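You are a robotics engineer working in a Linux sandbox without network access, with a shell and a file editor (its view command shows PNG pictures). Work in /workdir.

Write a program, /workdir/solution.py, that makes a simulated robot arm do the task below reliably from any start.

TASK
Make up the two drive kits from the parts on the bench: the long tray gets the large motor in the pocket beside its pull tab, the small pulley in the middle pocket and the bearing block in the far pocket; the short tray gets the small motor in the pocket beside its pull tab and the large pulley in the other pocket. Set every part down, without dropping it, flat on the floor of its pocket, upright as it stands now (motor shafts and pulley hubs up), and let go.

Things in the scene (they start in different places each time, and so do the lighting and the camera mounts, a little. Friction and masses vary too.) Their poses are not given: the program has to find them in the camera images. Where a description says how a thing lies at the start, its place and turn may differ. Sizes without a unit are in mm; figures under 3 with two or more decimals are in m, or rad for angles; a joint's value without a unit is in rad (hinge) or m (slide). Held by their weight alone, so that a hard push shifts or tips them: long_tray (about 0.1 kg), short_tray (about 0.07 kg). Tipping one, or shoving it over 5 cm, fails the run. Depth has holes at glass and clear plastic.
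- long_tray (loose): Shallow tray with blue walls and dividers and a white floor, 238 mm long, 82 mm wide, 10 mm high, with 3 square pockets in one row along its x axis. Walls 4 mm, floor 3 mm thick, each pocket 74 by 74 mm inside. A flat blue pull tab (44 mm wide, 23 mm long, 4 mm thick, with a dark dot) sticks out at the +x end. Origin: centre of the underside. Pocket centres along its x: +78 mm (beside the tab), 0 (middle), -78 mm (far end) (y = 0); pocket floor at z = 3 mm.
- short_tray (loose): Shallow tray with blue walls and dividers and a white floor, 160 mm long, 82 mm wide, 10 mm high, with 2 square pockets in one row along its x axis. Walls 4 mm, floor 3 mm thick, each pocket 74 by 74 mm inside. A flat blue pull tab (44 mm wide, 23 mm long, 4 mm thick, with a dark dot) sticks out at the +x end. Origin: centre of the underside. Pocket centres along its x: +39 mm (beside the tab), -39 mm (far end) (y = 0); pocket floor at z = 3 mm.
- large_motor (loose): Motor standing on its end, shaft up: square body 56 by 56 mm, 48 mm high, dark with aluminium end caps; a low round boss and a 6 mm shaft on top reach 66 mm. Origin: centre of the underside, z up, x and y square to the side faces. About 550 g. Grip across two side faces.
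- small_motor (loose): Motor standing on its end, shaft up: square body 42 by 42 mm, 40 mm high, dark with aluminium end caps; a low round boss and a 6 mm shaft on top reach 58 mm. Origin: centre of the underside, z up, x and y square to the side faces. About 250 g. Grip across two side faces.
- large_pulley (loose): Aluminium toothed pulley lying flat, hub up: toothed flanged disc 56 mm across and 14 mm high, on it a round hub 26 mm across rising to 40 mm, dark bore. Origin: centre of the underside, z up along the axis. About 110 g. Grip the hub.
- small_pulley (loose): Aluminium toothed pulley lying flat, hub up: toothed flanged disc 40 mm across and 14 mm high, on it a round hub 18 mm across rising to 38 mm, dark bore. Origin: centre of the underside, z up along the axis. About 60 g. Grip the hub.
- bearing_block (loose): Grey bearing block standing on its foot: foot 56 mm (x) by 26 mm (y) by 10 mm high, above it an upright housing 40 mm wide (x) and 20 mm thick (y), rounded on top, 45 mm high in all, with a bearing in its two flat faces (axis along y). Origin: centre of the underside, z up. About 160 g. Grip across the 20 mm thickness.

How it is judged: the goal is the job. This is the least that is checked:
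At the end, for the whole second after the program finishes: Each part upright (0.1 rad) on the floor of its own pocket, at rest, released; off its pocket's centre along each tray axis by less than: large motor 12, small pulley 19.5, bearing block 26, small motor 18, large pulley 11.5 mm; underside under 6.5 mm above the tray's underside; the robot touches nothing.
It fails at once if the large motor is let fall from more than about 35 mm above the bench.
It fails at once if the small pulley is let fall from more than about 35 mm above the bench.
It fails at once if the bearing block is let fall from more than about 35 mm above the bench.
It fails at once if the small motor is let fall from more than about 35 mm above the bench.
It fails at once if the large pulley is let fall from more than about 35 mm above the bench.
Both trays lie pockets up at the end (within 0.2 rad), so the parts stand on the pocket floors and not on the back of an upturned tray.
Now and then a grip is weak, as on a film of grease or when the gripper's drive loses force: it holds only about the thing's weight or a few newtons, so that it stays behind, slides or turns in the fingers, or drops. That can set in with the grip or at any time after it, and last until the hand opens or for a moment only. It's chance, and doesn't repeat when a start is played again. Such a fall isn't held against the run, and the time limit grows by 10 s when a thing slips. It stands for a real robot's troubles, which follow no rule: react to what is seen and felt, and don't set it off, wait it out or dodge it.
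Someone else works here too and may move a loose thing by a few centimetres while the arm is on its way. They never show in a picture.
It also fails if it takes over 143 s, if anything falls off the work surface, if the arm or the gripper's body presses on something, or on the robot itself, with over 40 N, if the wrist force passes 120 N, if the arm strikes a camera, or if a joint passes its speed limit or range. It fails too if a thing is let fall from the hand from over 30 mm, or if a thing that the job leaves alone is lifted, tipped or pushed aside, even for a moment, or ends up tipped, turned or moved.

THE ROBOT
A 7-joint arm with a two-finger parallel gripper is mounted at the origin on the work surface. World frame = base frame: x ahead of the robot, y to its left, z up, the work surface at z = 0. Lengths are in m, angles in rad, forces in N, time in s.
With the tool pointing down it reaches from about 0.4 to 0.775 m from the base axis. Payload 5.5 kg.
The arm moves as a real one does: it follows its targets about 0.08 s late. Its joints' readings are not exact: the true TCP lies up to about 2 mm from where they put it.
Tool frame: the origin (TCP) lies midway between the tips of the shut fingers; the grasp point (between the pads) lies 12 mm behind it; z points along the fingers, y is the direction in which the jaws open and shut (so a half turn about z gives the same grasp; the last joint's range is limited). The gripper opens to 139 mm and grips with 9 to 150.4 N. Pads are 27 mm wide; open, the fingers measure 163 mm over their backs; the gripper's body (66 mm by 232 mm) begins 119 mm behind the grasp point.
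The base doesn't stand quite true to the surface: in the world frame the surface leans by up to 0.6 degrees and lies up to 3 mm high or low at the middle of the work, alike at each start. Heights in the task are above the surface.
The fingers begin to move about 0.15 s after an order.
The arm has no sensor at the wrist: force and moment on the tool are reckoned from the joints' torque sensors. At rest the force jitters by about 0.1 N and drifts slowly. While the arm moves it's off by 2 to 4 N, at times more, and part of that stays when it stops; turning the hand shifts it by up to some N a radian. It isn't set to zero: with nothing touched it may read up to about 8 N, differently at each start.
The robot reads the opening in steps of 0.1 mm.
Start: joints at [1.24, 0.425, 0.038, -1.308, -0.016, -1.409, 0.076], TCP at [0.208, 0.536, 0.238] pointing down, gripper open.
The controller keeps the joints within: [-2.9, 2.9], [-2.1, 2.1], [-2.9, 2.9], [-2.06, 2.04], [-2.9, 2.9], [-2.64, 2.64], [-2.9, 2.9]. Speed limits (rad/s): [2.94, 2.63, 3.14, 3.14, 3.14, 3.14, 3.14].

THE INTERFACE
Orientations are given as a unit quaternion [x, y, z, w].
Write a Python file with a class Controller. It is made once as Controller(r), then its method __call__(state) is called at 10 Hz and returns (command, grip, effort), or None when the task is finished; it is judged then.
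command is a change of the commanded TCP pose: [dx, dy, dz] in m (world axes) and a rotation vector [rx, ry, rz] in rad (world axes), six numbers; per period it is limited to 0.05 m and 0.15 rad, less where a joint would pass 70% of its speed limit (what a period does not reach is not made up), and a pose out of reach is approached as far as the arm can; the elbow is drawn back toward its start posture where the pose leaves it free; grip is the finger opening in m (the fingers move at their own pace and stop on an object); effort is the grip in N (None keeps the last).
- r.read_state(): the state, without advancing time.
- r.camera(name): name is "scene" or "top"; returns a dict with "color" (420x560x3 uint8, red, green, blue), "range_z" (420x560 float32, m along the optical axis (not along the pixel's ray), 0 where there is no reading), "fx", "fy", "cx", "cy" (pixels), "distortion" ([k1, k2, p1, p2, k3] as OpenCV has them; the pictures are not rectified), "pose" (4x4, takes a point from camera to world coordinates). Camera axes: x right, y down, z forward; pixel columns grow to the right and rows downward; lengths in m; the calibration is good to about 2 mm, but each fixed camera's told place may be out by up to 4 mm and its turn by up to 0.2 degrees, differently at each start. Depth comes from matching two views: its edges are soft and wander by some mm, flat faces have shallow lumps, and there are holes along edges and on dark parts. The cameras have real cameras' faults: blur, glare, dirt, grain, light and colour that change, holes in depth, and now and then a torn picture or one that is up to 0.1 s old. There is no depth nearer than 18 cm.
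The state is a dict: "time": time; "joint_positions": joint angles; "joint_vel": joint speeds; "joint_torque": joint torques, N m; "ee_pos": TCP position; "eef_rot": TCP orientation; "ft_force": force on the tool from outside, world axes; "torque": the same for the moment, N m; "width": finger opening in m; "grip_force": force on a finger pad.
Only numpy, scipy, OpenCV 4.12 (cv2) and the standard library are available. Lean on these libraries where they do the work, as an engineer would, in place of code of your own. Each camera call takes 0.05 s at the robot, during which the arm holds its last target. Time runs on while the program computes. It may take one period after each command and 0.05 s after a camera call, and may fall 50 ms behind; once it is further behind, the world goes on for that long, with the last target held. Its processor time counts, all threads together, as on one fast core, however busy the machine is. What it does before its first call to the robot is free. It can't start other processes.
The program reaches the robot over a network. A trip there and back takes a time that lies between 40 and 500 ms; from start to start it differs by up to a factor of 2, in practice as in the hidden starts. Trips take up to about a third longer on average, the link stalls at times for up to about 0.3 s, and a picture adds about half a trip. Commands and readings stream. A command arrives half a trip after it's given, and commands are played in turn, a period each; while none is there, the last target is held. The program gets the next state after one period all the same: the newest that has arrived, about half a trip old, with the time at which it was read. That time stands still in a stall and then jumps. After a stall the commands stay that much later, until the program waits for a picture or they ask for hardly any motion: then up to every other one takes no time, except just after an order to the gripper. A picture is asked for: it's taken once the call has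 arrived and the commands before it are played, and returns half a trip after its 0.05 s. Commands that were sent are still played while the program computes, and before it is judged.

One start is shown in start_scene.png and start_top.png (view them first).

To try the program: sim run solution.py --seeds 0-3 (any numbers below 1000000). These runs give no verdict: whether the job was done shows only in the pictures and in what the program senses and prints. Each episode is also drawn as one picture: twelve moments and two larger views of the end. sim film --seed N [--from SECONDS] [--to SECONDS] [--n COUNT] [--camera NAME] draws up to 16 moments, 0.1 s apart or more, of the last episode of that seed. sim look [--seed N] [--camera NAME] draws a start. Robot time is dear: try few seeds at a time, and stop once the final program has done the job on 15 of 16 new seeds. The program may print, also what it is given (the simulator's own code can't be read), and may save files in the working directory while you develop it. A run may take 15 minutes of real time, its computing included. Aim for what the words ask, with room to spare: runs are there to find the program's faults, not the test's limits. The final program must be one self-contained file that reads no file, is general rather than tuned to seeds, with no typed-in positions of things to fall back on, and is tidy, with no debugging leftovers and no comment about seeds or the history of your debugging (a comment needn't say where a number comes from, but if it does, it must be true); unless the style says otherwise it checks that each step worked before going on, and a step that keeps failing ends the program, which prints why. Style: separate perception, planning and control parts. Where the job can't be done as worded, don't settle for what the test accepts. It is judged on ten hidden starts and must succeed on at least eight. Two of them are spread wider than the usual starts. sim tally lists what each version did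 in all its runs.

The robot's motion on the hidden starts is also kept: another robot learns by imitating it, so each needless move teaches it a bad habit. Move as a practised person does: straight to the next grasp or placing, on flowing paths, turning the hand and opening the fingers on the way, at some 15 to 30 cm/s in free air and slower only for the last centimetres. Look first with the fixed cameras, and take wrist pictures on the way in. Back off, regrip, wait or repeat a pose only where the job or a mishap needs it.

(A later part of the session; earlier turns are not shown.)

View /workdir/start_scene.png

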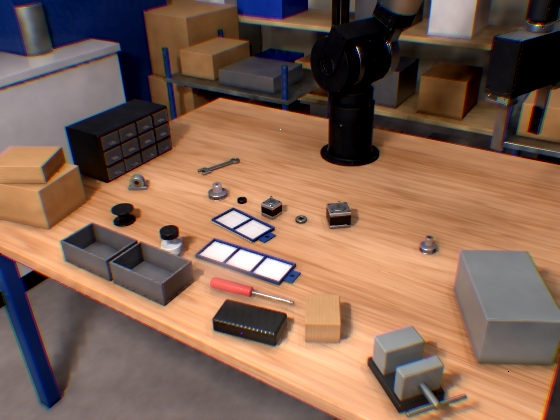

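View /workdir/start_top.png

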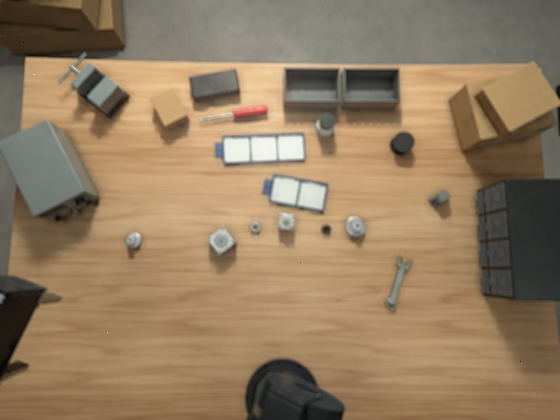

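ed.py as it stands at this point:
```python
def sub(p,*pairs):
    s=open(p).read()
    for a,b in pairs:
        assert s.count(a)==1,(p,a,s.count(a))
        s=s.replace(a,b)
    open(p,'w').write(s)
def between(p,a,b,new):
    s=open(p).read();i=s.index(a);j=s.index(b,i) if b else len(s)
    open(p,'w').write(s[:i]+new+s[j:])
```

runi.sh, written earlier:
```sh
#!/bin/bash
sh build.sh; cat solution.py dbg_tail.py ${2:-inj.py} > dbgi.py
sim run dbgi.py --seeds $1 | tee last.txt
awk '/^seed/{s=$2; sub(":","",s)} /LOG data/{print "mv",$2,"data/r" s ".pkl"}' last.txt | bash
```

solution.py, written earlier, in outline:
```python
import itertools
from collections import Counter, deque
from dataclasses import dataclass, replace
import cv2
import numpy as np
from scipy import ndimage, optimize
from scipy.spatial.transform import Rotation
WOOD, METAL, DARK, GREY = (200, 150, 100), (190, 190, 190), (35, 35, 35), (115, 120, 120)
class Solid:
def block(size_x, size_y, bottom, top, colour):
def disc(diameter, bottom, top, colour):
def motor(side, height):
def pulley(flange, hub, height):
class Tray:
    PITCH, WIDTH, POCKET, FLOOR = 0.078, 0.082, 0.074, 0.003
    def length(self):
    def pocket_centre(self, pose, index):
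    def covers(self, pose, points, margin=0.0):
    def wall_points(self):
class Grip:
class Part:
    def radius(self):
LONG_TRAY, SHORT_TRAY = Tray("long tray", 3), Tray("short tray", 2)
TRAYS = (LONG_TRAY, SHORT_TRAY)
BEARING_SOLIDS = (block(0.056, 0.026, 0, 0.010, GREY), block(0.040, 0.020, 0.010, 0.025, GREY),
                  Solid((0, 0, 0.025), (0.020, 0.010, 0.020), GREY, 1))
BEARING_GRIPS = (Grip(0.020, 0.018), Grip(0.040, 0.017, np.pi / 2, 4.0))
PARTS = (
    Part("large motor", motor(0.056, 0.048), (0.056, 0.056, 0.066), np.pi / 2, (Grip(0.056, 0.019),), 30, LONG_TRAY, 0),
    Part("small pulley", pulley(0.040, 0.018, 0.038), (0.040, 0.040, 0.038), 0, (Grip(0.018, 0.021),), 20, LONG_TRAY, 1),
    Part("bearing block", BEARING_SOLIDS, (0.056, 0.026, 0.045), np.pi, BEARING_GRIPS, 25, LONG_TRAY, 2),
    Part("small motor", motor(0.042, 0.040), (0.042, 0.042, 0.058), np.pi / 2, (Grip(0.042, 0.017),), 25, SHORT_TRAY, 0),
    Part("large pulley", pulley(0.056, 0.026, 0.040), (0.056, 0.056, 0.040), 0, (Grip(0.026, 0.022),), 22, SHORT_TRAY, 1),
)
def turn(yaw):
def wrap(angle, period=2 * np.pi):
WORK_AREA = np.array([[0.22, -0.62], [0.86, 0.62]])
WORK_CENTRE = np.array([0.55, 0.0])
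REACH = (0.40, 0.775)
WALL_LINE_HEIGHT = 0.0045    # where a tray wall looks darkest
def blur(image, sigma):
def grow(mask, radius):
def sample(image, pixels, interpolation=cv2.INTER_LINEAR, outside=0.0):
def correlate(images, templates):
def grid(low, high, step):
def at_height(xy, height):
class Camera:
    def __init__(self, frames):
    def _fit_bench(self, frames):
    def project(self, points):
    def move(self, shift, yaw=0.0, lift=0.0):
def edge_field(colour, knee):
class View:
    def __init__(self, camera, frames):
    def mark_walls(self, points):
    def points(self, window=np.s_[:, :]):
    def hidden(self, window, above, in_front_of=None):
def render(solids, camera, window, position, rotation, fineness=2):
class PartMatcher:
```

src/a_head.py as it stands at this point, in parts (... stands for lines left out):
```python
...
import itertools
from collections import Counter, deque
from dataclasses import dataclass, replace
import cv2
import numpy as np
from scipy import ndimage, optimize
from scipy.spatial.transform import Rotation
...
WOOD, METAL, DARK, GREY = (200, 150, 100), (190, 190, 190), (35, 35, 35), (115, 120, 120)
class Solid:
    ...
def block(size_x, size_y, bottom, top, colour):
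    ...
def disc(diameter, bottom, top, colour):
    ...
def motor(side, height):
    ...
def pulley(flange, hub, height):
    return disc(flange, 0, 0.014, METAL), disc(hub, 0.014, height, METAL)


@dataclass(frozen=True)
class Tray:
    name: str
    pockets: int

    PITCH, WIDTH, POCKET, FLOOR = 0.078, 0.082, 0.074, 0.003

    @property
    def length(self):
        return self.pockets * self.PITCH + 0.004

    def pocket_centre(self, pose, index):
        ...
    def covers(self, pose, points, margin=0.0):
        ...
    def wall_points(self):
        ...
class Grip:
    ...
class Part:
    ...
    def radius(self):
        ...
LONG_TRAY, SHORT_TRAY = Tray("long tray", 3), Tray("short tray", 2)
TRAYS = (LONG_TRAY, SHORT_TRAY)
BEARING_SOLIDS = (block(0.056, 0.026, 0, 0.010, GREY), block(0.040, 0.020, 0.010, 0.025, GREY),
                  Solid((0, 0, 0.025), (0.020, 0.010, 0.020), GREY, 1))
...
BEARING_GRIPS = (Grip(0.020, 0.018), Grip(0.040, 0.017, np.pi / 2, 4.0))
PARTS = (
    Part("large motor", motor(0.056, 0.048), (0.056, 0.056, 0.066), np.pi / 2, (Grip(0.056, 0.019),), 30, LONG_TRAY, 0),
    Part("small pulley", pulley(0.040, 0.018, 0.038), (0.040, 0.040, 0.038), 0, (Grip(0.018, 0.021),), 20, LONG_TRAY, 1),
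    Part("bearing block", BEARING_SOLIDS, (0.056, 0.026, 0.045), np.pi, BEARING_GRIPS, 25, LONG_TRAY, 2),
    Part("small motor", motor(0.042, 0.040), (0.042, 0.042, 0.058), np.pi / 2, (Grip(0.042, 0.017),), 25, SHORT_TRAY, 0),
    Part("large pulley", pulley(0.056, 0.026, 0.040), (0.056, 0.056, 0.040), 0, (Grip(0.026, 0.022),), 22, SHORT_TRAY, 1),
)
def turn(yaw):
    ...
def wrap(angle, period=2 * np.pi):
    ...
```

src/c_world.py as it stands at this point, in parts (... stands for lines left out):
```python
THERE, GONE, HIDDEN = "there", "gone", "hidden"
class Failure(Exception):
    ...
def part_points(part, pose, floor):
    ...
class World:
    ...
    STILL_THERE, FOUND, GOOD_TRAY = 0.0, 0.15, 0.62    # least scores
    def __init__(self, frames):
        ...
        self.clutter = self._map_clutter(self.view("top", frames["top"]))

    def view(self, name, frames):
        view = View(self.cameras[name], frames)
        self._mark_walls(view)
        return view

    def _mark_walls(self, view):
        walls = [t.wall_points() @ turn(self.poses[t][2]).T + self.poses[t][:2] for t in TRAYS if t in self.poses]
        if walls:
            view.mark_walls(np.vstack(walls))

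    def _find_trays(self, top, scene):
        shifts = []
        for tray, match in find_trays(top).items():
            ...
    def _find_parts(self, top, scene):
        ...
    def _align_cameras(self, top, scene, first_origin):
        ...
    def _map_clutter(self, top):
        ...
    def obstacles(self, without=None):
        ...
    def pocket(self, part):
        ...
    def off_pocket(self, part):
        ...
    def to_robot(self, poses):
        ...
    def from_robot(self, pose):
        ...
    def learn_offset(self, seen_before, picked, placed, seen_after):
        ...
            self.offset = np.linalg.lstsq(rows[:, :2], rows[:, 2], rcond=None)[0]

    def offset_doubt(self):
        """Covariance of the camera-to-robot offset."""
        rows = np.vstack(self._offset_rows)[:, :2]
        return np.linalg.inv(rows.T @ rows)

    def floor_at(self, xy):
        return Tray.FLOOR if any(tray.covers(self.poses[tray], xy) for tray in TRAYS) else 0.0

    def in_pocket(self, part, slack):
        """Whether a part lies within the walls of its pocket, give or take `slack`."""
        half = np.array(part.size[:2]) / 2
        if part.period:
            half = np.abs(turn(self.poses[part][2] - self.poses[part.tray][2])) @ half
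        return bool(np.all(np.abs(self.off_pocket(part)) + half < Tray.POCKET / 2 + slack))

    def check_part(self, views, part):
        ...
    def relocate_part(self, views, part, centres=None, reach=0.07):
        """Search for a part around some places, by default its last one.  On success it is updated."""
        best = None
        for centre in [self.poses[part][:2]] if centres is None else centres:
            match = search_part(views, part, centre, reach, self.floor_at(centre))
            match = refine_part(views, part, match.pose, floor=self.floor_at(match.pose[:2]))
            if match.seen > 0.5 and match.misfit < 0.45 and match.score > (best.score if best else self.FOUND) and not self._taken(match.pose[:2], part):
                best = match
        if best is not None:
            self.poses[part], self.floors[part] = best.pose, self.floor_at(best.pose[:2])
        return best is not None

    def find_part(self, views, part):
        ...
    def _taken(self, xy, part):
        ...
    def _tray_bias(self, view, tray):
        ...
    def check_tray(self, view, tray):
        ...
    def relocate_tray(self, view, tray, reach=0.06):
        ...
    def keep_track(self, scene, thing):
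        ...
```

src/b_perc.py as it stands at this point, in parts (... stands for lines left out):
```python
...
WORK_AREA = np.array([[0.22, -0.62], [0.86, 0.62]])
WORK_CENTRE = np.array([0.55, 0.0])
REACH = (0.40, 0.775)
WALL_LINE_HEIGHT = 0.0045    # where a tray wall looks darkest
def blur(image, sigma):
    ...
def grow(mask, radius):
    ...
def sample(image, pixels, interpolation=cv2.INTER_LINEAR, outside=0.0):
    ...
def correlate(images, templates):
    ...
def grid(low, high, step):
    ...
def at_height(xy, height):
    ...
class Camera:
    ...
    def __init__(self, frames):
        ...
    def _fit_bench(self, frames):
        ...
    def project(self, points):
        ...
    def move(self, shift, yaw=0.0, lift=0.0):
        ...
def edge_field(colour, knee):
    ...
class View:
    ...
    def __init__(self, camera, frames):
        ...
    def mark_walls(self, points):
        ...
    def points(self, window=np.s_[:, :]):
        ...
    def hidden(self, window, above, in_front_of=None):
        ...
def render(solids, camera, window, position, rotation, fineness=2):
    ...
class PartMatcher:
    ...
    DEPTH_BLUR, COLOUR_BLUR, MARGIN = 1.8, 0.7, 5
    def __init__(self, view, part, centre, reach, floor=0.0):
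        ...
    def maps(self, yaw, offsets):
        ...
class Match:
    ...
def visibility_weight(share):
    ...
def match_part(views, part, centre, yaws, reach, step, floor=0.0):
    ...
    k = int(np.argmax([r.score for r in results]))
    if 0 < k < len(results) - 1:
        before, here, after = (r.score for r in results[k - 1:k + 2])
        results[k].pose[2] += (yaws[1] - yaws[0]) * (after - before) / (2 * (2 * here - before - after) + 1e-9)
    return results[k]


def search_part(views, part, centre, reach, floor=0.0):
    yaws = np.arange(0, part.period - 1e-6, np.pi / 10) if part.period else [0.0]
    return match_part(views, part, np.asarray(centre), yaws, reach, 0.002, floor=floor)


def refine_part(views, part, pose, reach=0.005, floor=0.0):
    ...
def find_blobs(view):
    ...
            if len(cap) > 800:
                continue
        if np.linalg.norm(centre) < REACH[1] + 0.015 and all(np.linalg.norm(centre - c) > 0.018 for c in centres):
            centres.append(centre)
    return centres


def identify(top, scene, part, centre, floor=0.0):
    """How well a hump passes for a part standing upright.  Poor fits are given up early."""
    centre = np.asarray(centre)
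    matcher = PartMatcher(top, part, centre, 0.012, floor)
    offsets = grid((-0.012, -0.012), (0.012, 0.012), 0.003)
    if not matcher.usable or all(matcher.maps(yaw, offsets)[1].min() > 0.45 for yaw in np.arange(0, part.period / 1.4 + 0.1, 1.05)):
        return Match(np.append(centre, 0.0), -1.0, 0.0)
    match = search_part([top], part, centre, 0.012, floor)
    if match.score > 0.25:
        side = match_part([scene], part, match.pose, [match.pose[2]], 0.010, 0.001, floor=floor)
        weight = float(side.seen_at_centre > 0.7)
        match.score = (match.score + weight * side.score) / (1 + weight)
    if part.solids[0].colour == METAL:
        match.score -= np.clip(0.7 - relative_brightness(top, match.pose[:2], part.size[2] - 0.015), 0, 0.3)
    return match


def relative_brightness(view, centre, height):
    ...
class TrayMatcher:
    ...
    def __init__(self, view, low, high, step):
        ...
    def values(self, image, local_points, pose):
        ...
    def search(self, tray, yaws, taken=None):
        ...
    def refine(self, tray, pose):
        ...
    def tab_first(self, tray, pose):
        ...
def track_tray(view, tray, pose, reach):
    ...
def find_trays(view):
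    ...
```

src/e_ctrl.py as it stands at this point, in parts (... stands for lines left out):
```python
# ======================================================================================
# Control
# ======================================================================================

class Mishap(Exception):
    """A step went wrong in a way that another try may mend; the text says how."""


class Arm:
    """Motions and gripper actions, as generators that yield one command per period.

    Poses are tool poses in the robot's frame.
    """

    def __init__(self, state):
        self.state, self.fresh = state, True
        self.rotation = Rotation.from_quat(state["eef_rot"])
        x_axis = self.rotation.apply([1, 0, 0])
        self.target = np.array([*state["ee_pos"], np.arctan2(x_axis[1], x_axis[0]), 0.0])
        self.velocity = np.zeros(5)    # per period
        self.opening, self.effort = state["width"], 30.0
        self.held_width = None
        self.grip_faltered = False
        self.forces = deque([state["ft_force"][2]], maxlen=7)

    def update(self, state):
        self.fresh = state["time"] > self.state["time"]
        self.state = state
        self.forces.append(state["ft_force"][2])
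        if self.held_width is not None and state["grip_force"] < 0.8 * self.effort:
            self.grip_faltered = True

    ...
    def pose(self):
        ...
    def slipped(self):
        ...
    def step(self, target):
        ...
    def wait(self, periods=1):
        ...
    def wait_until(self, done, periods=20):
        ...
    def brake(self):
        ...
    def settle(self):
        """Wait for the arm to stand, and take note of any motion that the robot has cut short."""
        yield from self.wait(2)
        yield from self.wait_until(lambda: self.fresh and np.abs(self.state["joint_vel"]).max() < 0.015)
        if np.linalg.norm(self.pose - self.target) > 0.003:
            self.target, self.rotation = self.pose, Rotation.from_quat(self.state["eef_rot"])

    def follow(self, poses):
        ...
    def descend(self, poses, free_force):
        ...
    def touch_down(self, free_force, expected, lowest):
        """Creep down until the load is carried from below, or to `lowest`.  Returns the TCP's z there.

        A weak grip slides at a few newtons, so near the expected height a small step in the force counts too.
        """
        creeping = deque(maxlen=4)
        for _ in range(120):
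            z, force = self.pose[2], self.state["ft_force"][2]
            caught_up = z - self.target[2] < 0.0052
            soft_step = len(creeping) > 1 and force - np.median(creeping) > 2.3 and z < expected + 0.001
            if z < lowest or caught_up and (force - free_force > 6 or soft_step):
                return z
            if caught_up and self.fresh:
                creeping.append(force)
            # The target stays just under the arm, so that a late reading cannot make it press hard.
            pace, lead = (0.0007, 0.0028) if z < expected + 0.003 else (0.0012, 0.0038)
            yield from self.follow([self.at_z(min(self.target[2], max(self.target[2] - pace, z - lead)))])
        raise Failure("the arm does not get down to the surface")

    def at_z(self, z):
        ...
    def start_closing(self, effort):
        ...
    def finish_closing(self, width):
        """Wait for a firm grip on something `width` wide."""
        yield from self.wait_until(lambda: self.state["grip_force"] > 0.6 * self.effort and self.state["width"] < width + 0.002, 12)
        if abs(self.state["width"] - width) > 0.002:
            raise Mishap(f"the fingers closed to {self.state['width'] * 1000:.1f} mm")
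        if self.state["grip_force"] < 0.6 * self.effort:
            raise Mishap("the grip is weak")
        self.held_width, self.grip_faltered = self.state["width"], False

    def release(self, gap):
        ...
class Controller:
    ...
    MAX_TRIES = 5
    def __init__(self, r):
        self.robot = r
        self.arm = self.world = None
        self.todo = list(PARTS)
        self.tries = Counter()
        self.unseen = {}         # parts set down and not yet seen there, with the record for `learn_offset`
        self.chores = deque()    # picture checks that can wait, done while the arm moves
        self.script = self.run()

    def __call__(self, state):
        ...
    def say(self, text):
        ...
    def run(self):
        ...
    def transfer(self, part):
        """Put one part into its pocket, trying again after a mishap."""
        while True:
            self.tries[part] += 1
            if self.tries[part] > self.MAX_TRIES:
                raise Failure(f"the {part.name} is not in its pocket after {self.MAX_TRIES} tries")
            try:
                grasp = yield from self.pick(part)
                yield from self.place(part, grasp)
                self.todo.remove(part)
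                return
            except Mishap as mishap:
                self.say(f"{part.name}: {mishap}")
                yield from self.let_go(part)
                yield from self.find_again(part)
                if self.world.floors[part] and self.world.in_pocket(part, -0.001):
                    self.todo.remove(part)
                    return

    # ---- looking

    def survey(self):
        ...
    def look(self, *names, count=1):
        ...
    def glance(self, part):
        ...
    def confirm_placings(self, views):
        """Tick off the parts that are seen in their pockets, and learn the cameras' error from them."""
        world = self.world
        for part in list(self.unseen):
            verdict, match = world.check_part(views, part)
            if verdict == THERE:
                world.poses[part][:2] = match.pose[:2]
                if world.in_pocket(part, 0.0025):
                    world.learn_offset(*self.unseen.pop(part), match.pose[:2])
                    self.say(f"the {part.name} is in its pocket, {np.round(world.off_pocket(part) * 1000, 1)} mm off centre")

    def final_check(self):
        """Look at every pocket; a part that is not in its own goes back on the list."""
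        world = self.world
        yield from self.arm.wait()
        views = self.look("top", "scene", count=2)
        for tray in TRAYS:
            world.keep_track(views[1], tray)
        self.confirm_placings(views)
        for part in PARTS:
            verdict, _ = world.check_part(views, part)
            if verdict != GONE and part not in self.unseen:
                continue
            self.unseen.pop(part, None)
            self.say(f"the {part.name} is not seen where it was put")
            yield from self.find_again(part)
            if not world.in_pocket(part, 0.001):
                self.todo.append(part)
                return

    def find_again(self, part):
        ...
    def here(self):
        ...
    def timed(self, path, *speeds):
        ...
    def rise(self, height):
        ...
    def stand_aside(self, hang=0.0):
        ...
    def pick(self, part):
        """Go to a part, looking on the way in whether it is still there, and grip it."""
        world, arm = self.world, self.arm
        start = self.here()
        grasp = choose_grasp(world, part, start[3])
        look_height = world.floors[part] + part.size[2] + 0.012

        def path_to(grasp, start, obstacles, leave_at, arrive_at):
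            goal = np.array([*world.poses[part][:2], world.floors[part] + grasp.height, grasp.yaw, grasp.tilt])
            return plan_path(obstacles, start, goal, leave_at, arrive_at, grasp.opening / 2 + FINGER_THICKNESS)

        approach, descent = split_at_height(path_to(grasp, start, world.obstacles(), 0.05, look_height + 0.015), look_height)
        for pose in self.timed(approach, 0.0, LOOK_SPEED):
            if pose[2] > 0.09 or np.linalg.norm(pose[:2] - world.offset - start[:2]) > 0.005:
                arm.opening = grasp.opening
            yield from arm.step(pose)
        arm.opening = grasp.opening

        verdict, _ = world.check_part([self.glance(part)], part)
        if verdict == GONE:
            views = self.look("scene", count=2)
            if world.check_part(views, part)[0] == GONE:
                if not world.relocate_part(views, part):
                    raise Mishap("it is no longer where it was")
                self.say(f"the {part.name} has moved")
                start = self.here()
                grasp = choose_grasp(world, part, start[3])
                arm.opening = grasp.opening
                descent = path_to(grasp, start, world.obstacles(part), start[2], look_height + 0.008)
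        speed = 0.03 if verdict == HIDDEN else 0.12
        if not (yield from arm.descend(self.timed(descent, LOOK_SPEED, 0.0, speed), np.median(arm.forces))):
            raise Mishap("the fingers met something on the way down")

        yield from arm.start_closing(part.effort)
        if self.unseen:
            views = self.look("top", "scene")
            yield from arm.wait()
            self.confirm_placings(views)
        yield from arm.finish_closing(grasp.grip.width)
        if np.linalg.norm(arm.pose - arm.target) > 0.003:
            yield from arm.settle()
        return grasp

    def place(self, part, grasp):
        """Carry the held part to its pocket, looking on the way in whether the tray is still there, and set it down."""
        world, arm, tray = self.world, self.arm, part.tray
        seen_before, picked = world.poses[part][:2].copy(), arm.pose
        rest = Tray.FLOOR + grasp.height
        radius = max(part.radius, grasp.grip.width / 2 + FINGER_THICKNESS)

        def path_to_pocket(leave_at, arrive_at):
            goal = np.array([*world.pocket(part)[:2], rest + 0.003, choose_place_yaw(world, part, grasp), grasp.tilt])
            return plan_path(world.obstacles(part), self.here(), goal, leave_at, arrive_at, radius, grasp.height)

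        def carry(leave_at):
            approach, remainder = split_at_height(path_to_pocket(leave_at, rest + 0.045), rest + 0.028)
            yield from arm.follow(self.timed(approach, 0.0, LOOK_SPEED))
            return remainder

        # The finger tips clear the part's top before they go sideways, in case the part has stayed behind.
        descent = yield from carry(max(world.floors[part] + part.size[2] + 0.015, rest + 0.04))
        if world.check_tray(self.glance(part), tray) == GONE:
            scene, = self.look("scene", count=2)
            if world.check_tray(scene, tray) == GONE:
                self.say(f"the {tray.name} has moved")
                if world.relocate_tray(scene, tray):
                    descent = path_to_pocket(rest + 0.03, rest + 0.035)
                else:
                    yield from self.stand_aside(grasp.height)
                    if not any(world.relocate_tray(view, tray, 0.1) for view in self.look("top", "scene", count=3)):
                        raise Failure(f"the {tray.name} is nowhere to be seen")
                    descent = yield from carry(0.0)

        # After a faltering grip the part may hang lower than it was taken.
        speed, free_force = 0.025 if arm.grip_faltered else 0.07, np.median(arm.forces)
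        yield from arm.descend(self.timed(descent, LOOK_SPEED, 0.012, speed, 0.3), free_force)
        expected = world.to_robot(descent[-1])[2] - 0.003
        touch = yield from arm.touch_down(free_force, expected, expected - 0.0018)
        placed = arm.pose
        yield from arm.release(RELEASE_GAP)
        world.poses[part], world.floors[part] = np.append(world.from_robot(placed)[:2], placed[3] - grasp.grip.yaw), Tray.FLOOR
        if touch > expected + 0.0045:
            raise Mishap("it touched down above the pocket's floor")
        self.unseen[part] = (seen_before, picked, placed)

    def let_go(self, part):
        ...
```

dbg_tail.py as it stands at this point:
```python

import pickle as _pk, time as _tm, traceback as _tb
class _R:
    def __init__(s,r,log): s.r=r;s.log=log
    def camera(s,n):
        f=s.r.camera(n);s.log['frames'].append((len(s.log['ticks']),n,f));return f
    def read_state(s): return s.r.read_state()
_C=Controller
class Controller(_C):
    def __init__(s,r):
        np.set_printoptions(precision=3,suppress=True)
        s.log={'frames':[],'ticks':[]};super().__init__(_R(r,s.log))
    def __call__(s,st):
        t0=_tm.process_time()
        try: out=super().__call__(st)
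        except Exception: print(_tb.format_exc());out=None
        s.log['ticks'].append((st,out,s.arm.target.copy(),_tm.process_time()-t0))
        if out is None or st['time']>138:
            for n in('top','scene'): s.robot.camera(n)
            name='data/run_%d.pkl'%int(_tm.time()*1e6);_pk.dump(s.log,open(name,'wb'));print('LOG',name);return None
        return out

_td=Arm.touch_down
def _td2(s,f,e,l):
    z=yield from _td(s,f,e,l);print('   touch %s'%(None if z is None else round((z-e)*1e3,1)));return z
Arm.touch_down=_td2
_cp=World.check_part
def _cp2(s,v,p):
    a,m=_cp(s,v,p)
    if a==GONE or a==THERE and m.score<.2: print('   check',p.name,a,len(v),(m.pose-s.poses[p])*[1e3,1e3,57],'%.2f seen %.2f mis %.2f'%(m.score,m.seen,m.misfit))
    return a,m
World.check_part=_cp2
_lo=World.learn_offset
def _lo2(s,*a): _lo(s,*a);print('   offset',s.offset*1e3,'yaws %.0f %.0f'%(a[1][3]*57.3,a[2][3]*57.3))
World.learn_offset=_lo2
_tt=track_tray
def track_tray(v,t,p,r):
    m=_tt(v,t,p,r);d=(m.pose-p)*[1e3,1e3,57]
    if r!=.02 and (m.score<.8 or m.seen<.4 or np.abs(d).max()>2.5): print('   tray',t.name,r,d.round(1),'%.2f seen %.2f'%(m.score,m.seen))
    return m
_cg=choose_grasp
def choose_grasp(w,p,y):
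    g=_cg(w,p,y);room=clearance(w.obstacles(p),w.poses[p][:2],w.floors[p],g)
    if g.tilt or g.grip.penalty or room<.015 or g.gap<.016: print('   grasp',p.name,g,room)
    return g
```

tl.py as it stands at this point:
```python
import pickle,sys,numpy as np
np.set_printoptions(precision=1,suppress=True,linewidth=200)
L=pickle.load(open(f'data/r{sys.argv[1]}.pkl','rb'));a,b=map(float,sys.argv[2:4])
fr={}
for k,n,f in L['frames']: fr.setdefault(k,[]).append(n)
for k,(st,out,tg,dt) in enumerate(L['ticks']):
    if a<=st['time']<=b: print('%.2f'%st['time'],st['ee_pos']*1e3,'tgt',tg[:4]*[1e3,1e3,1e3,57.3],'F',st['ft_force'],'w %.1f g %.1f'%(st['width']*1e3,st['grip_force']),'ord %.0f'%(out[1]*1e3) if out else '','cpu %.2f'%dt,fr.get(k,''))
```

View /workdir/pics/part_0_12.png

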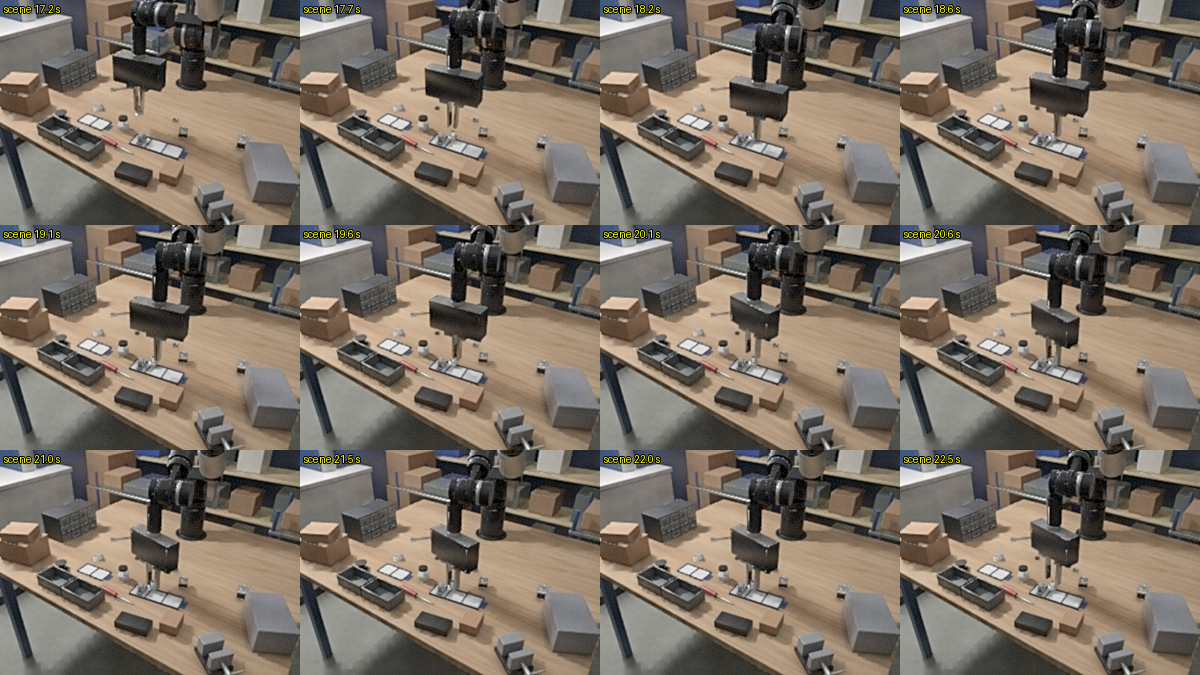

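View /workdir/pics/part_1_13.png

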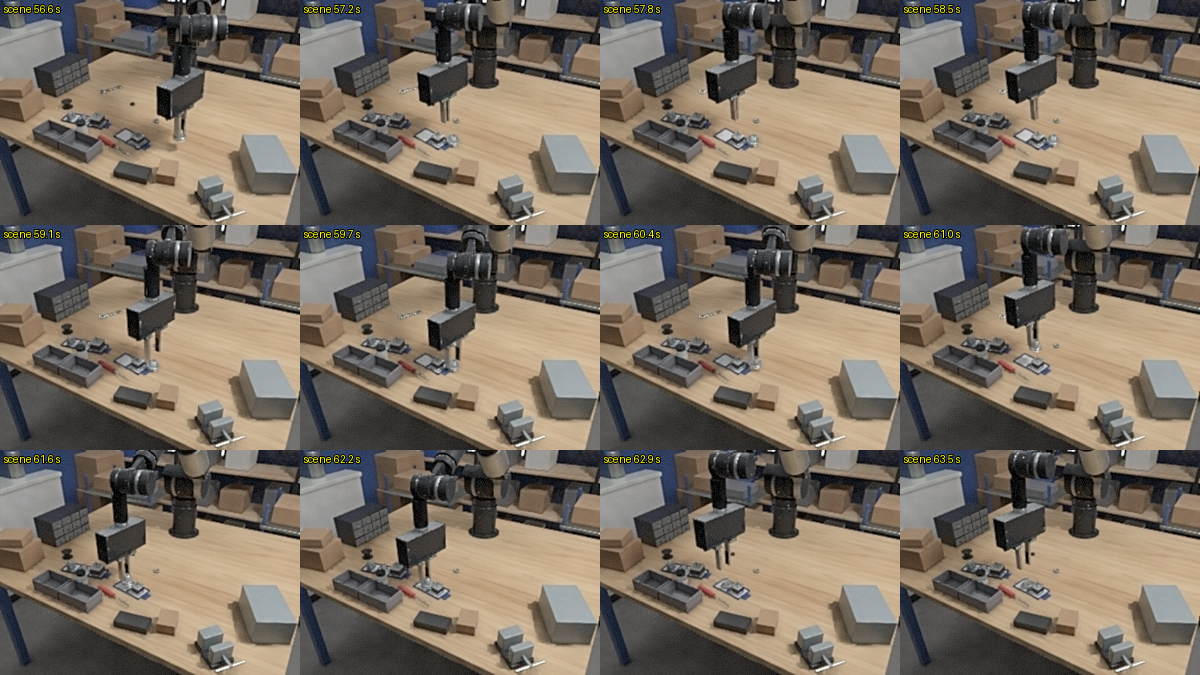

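```bash
cd /workdir; python3 - <<'E'
from ed import *
sub('src/a_head.py',("PITCH, WIDTH, POCKET, FLOOR = 0.078, 0.082, 0.074, 0.003","PITCH, WIDTH, POCKET, FLOOR = 0.078, 0.082, 0.074, 0.003\n    PERCH = 0.008    # typical height of a part that has come to rest on a wall"))
between('src/c_world.py','    def floor_at','    def in_pocket','''    def floor_under(self, part, pose):
        """Height of what a part would stand on: the bench, a pocket's floor or a wall."""
        for tray in TRAYS:
            if tray.covers(self.poses[tray], pose[:2], part.radius):
                local = (self._walls(tray) - pose[:2]) @ turn(pose[2])
                under = np.all(np.abs(local) < np.array(part.size[:2]) / 2, axis=1) & (np.linalg.norm(local, axis=1) < part.radius)
                if under.any():
                    return Tray.PERCH
        return Tray.FLOOR if any(tray.covers(self.poses[tray], pose[:2]) for tray in TRAYS) else 0.0

''')
sub('src/c_world.py',
('''    def _mark_walls(self, view):
        walls = [t.wall_points() @ turn(self.poses[t][2]).T + self.poses[t][:2] for t in TRAYS if t in self.poses]
''','''    def _walls(self, tray):
        return tray.wall_points() @ turn(self.poses[tray][2]).T + self.poses[tray][:2]

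    def _mark_walls(self, view):
        walls = [self._walls(tray) for tray in TRAYS if tray in self.poses]
'''),
('''search_part(views, part, centre, reach, self.floor_at(centre))
            match = refine_part(views, part, match.pose, floor=self.floor_at(match.pose[:2]))''','''search_part(views, part, centre, reach)
            match = refine_part(views, part, match.pose, 0.012, self.floor_under(part, match.pose))'''),
("best.pose, self.floor_at(best.pose[:2])","best.pose, self.floor_under(part, best.pose)"))
sub('src/b_perc.py',("def search_part(views, part, centre, reach, floor=0.0):","def search_part(views, part, centre, reach):"),("reach, 0.002, floor=floor)","reach, 0.002)"),
("def identify(top, scene, part, centre, floor=0.0):","def identify(top, scene, part, centre):"),("PartMatcher(top, part, centre, 0.012, floor)","PartMatcher(top, part, centre, 0.012)"),
("centre, 0.012, floor)\n","centre, 0.012)\n"),("0.010, 0.001, floor=floor)","0.010, 0.001)"))
sub('src/e_ctrl.py',
('''the text says how."""
''','''the text says how."""


class TooLow(Mishap):
    """The fingers met more than the place to be gripped, so the part may stand on something."""


@dataclass
class Placing:
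    """What is needed to judge a part that has been set down, and to learn from it."""
    seen_before: np.ndarray
    picked: np.ndarray
    placed: np.ndarray
    plain: bool    # taken from a flat surface, and felt to bear firmly on the pocket's floor
'''),
("        self.state, self.fresh = state, True\n","        self.state, self.fresh, self.still = state, True, True\n"),
('''        self.state = state
        self.forces.append''','''        self.still = self.fresh and max(np.linalg.norm(state["ee_pos"] - self.state["ee_pos"]), abs(state["width"] - self.state["width"])) < 0.001
        self.state = state
        self.forces.append'''),
('''self.fresh and np.abs(self.state["joint_vel"]).max() < 0.015)''','''self.still)'''),
('''Wait for the arm to stand,''','''Wait for arm and fingers to stand,'''),
("np.linalg.norm(self.pose - self.target) > 0.003:\n            self.target,","np.linalg.norm(self.pose - self.target) > 0.005:\n            self.target,"),
("np.linalg.norm(arm.pose - arm.target) > 0.003:","np.linalg.norm(arm.pose - arm.target) > 0.005:"),
('''Returns the TCP's z there.
''','''Returns the TCP's z there,
        and whether it bears firmly.
'''),
('''            if z < lowest or caught_up and (force - free_force > 6 or soft_step):
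                return z
''','''            if z < lowest or caught_up and (force - free_force > 6 or soft_step):
                return z, z >= lowest and not self.grip_faltered
'''),
('''            raise Mishap(f"the fingers closed to''','''            raise (TooLow if self.state["width"] > width else Mishap)(f"the fingers closed to'''),
('raise Mishap("the fingers met','raise TooLow("the fingers met'),
("# parts set down and not yet seen there, with the record for `learn_offset`","# the Placing of each part that is set down and not yet seen in its pocket"),
('''        """Put one part into its pocket, trying again after a mishap."""
''','''        """Put one part into its pocket, trying again after a mishap."""
        lift = 0.0
'''),
('''                    self.todo.remove(part)
                    return

''','''                    self.todo.remove(part)
                    return
                if isinstance(mishap, TooLow):
                    lift = min(lift + 0.005, 0.01)
                self.world.floors[part] += lift

'''),
('''        for part in list(self.unseen):
''','''        for part, placing in list(self.unseen.items()):
'''),
('''                if world.in_pocket(part, 0.0025):
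                    world.learn_offset(*self.unseen.pop(part), match.pose[:2])
''','''                if world.in_pocket(part, 0.004 if placing.plain else -0.001):
                    del self.unseen[part]
                    if placing.plain:
                        world.learn_offset(placing.seen_before, placing.picked, placing.placed, match.pose[:2])
'''),
("if not world.in_pocket(part, 0.001):","if not world.in_pocket(part, -0.001):"),
('''        # After a faltering grip the part may hang lower than it was taken.
        speed, free_force = 0.025 if arm.grip_faltered else 0.07, np.median(arm.forces)
''','''        # A part taken off a wall, or one whose grip has faltered, may not hang at the planned height.
        perched = world.floors[part] > Tray.FLOOR
        speed, free_force = 0.025 if arm.grip_faltered or perched else 0.07, np.median(arm.forces)
'''),
("touch = yield from arm.touch_down(free_force, expected, expected - 0.0018)","touch, felt = yield from arm.touch_down(free_force, expected, expected - (0.005 if perched else 0.0018))"),
("self.unseen[part] = (seen_before, picked, placed)","self.unseen[part] = Placing(seen_before, picked, placed, felt and not perched and touch < expected + 0.0025)"),
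("and whether it bears firmly.","and whether the contact was felt through a sound grip."))
s=open('dbg_tail.py').read()
s=s.replace("z=yield from _td(s,f,e,l);print('   touch %s'%(None if z is None else round((z-e)*1e3,1)));return z","z=yield from _td(s,f,e,l);print('   touch %.1f %s'%((z[0]-e)*1e3,z[1]));return z")
s=s.replace("name='data/run_","s.log['frames']=s.log['frames'][:5]+s.log['frames'][5:][-30:]\n            name='data/run_")
open('dbg_tail.py','w').write(s)
E
./runi.sh 12-14
```

```text
seed 12: ran (27.35 s, 1.85 s of it while the program computed)
  peaks (forces smoothed over 0.04 s; joint_speed as a share of its limit): {'wrist_N': 72.95, 'joint_speed': 0.32}
  printed:
       tray short tray 0 [ 1.3 -2.5  0.2] 0.99 seen 1.00
       INJECT at 5.5167 [0.517 0.116 0.058]
      6.2 s: bearing block: it slipped in the fingers
      7.2 s: the bearing block stands at [0.597 0.16 ]
       check bearing block there 1 [-1.333 -2.     0.575] 0.08 seen 0.88 mis 0.22
     10.0 s: bearing block: the fingers met something on the way down
     14.1 s: the bearing block stands at [0.586 0.155]
       check bearing block gone 1 [16.   8.  11.4] 0.22 seen 1.00 mis 0.14
       check bearing block gone 1 [15.333  7.333 11.4  ] 0.19 seen 0.99 mis 0.13
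     16.7 s: bearing block: it is no longer where it was
     17.7 s: the bearing block stands at [0.597 0.159]
     20.8 s: bearing block: the fingers closed to 0.4 mm
       tray long tray 0 [3.5 0.1 1.7] 0.95 seen 0.99
       tray long tray 0.06 [ 3.8 -0.1  1.6] 0.95 seen 0.98
     21.6 s: the bearing block stands at [0.61  0.159]
       check bearing block there 1 [ 4.667  4.    -0.224] 0.20 seen 1.00 mis 0.15
     24.4 s: bearing block: the fingers closed to 0.4 mm
       tray long tray 0 [15.6  0.2  5.5] 0.98 seen 0.95
       tray long tray 0.06 [16.  -0.2  5.5] 0.97 seen 0.95
     25.2 s: the bearing block stands at [0.638 0.16 ]
     25.2 s: stopped: the bearing block is not in its pocket after 5 tries
    LOG data/run_1799216463006262.pkl
seed 13: ran (60.33 s, 1.82 s of it while the program computed)
  peaks (forces smoothed over 0.04 s; joint_speed as a share of its limit): {'wrist_N': 26.22, 'joint_speed': 0.33}; upsets: ['large_motor was moved 32 mm at 9.6 s']
  printed:
       INJECT at 4.9083 [0.395 0.199 0.061]
      5.6 s: small pulley: it slipped in the fingers
      6.0 s: the small pulley stands at [0.466 0.134]
       check large motor gone 1 [ 16.    -16.     -6.165] 0.17 seen 0.99 mis 0.24
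     10.5 s: the large motor has moved
       touch -0.8 True
       offset [-1.041  0.405] yaws 69 69
     14.1 s: the small pulley is in its pocket, [ 2.2 -3.7] mm off centre
       INJECT at 14.9333 [ 0.566 -0.237  0.07 ]
     15.6 s: bearing block: it slipped in the fingers
     16.4 s: the bearing block stands at [ 0.627 -0.279]
       touch 4.6 True
     21.4 s: bearing block: it touched down above the pocket's floor
     22.4 s: the bearing block stands at [ 0.686 -0.298]
       INJECT at 26.7417 [ 0.457 -0.28   0.081]
     27.4 s: large motor: it slipped in the fingers
     28.5 s: the large motor stands at [ 0.513 -0.219]
       touch 2.0 True
       offset [-2.303 -1.046] yaws 70 101
     36.4 s: the large motor is in its pocket, [ 1.  -3.1] mm off centre
       INJECT at 37.25 [0.518 0.047 0.073]
     38.0 s: small motor: it slipped in the fingers
     39.0 s: the small motor stands at [0.6   0.135]
       check small motor there 1 [4.    1.333 5.559] 0.17 seen 0.94 mis 0.11
     42.6 s: small motor: the fingers closed to 47.1 mm
     43.8 s: the small motor stands at [0.597 0.132]
     47.0 s: small motor: the fingers closed to 46.8 mm
     48.2 s: the small motor stands at [0.599 0.14 ]
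     51.5 s: small motor: the fingers closed to 45.4 mm
     52.5 s: the small motor stands at [0.596 0.136]
       check small motor gone 1 [12.667 10.     3.96 ] 0.23 seen 0.98 mis 0.05
       check small motor gone 1 [14.667  8.667 11.4  ] 0.21 seen 0.96 mis 0.07
     53.4 s: the small motor has moved
       INJECT at 56.2333 [0.661 0.108 0.068]
     57.0 s: small motor: it slipped in the fingers
       touch 48.8 False
     58.2 s: the small motor stands at [0.696 0.099]
     58.2 s: stopped: the small motor is not in its pocket after 5 tries
    LOG data/run_1799216507114006.pkl
seed 14: stopped at 9.87 s: the force at the wrist passed 120 N (9.87 s, 1.27 s of it while the program computed)
  peaks (forces smoothed over 0.04 s; joint_speed as a share of its limit): {'wrist_N': 121.5, 'joint_speed': 0.41}
  printed:
       INJECT at 5.4 [0.437 0.391 0.057]
      6.1 s: bearing block: it slipped in the fingers
      7.1 s: the bearing block stands at [0.498 0.363]
       check bearing block gone 1 [-7.333 -3.333 11.4  ] 0.28 seen 0.80 mis 0.11
seed 12 drawn, picture: /workdir/pics/film_33_12.png
seed 13 drawn, picture: /workdir/pics/film_33_13.png
seed 14 drawn, picture: /workdir/pics/film_33_14.png
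3 run
```

View /workdir/pics/film_33_14.png

```bash
cd /workdir; cat > vz.py <<'E'
import pickle,sys,numpy as np,cv2
from solution import *
L=pickle.load(open(f'data/r{sys.argv[1]}.pkl','rb'));a,b,x,y=map(float,sys.argv[2:6]);ims=[];F=L['frames']
cams={n:Camera([f for k,m,f in F[:5] if m==n]) for n in('top','scene')};last=None
for k,n,f in F:
    t=L['ticks'][min(k,len(L['ticks'])-1)][0]['time']
    if a<=t<=b and (k,n)!=last and n=='scene':
        last=(k,n);im=cv2.resize(cv2.getRectSubPix(f['color'],(90,70),tuple(cams[n].project([x,y,.02])))[:,:,::-1],None,fx=5,fy=5,interpolation=cv2.INTER_CUBIC);cv2.putText(im,'%.1f'%t,(5,20),0,.7,(0,255,0),2);ims.append(im)
ims=ims[:12]
while len(ims)%4: ims.append(ims[0]*0)
cv2.imwrite(sys.argv[6],np.vstack([np.hstack(ims[i:i+4]) for i in range(0,len(ims),4)]))
E
python3 vz.py 12 5 30 .6 .16 pics/t.png; python3 vz.py 13 38 60 .62 .12 pics/t2.png
```

View /workdir/pics/t.png

View /workdir/pics/t2.png

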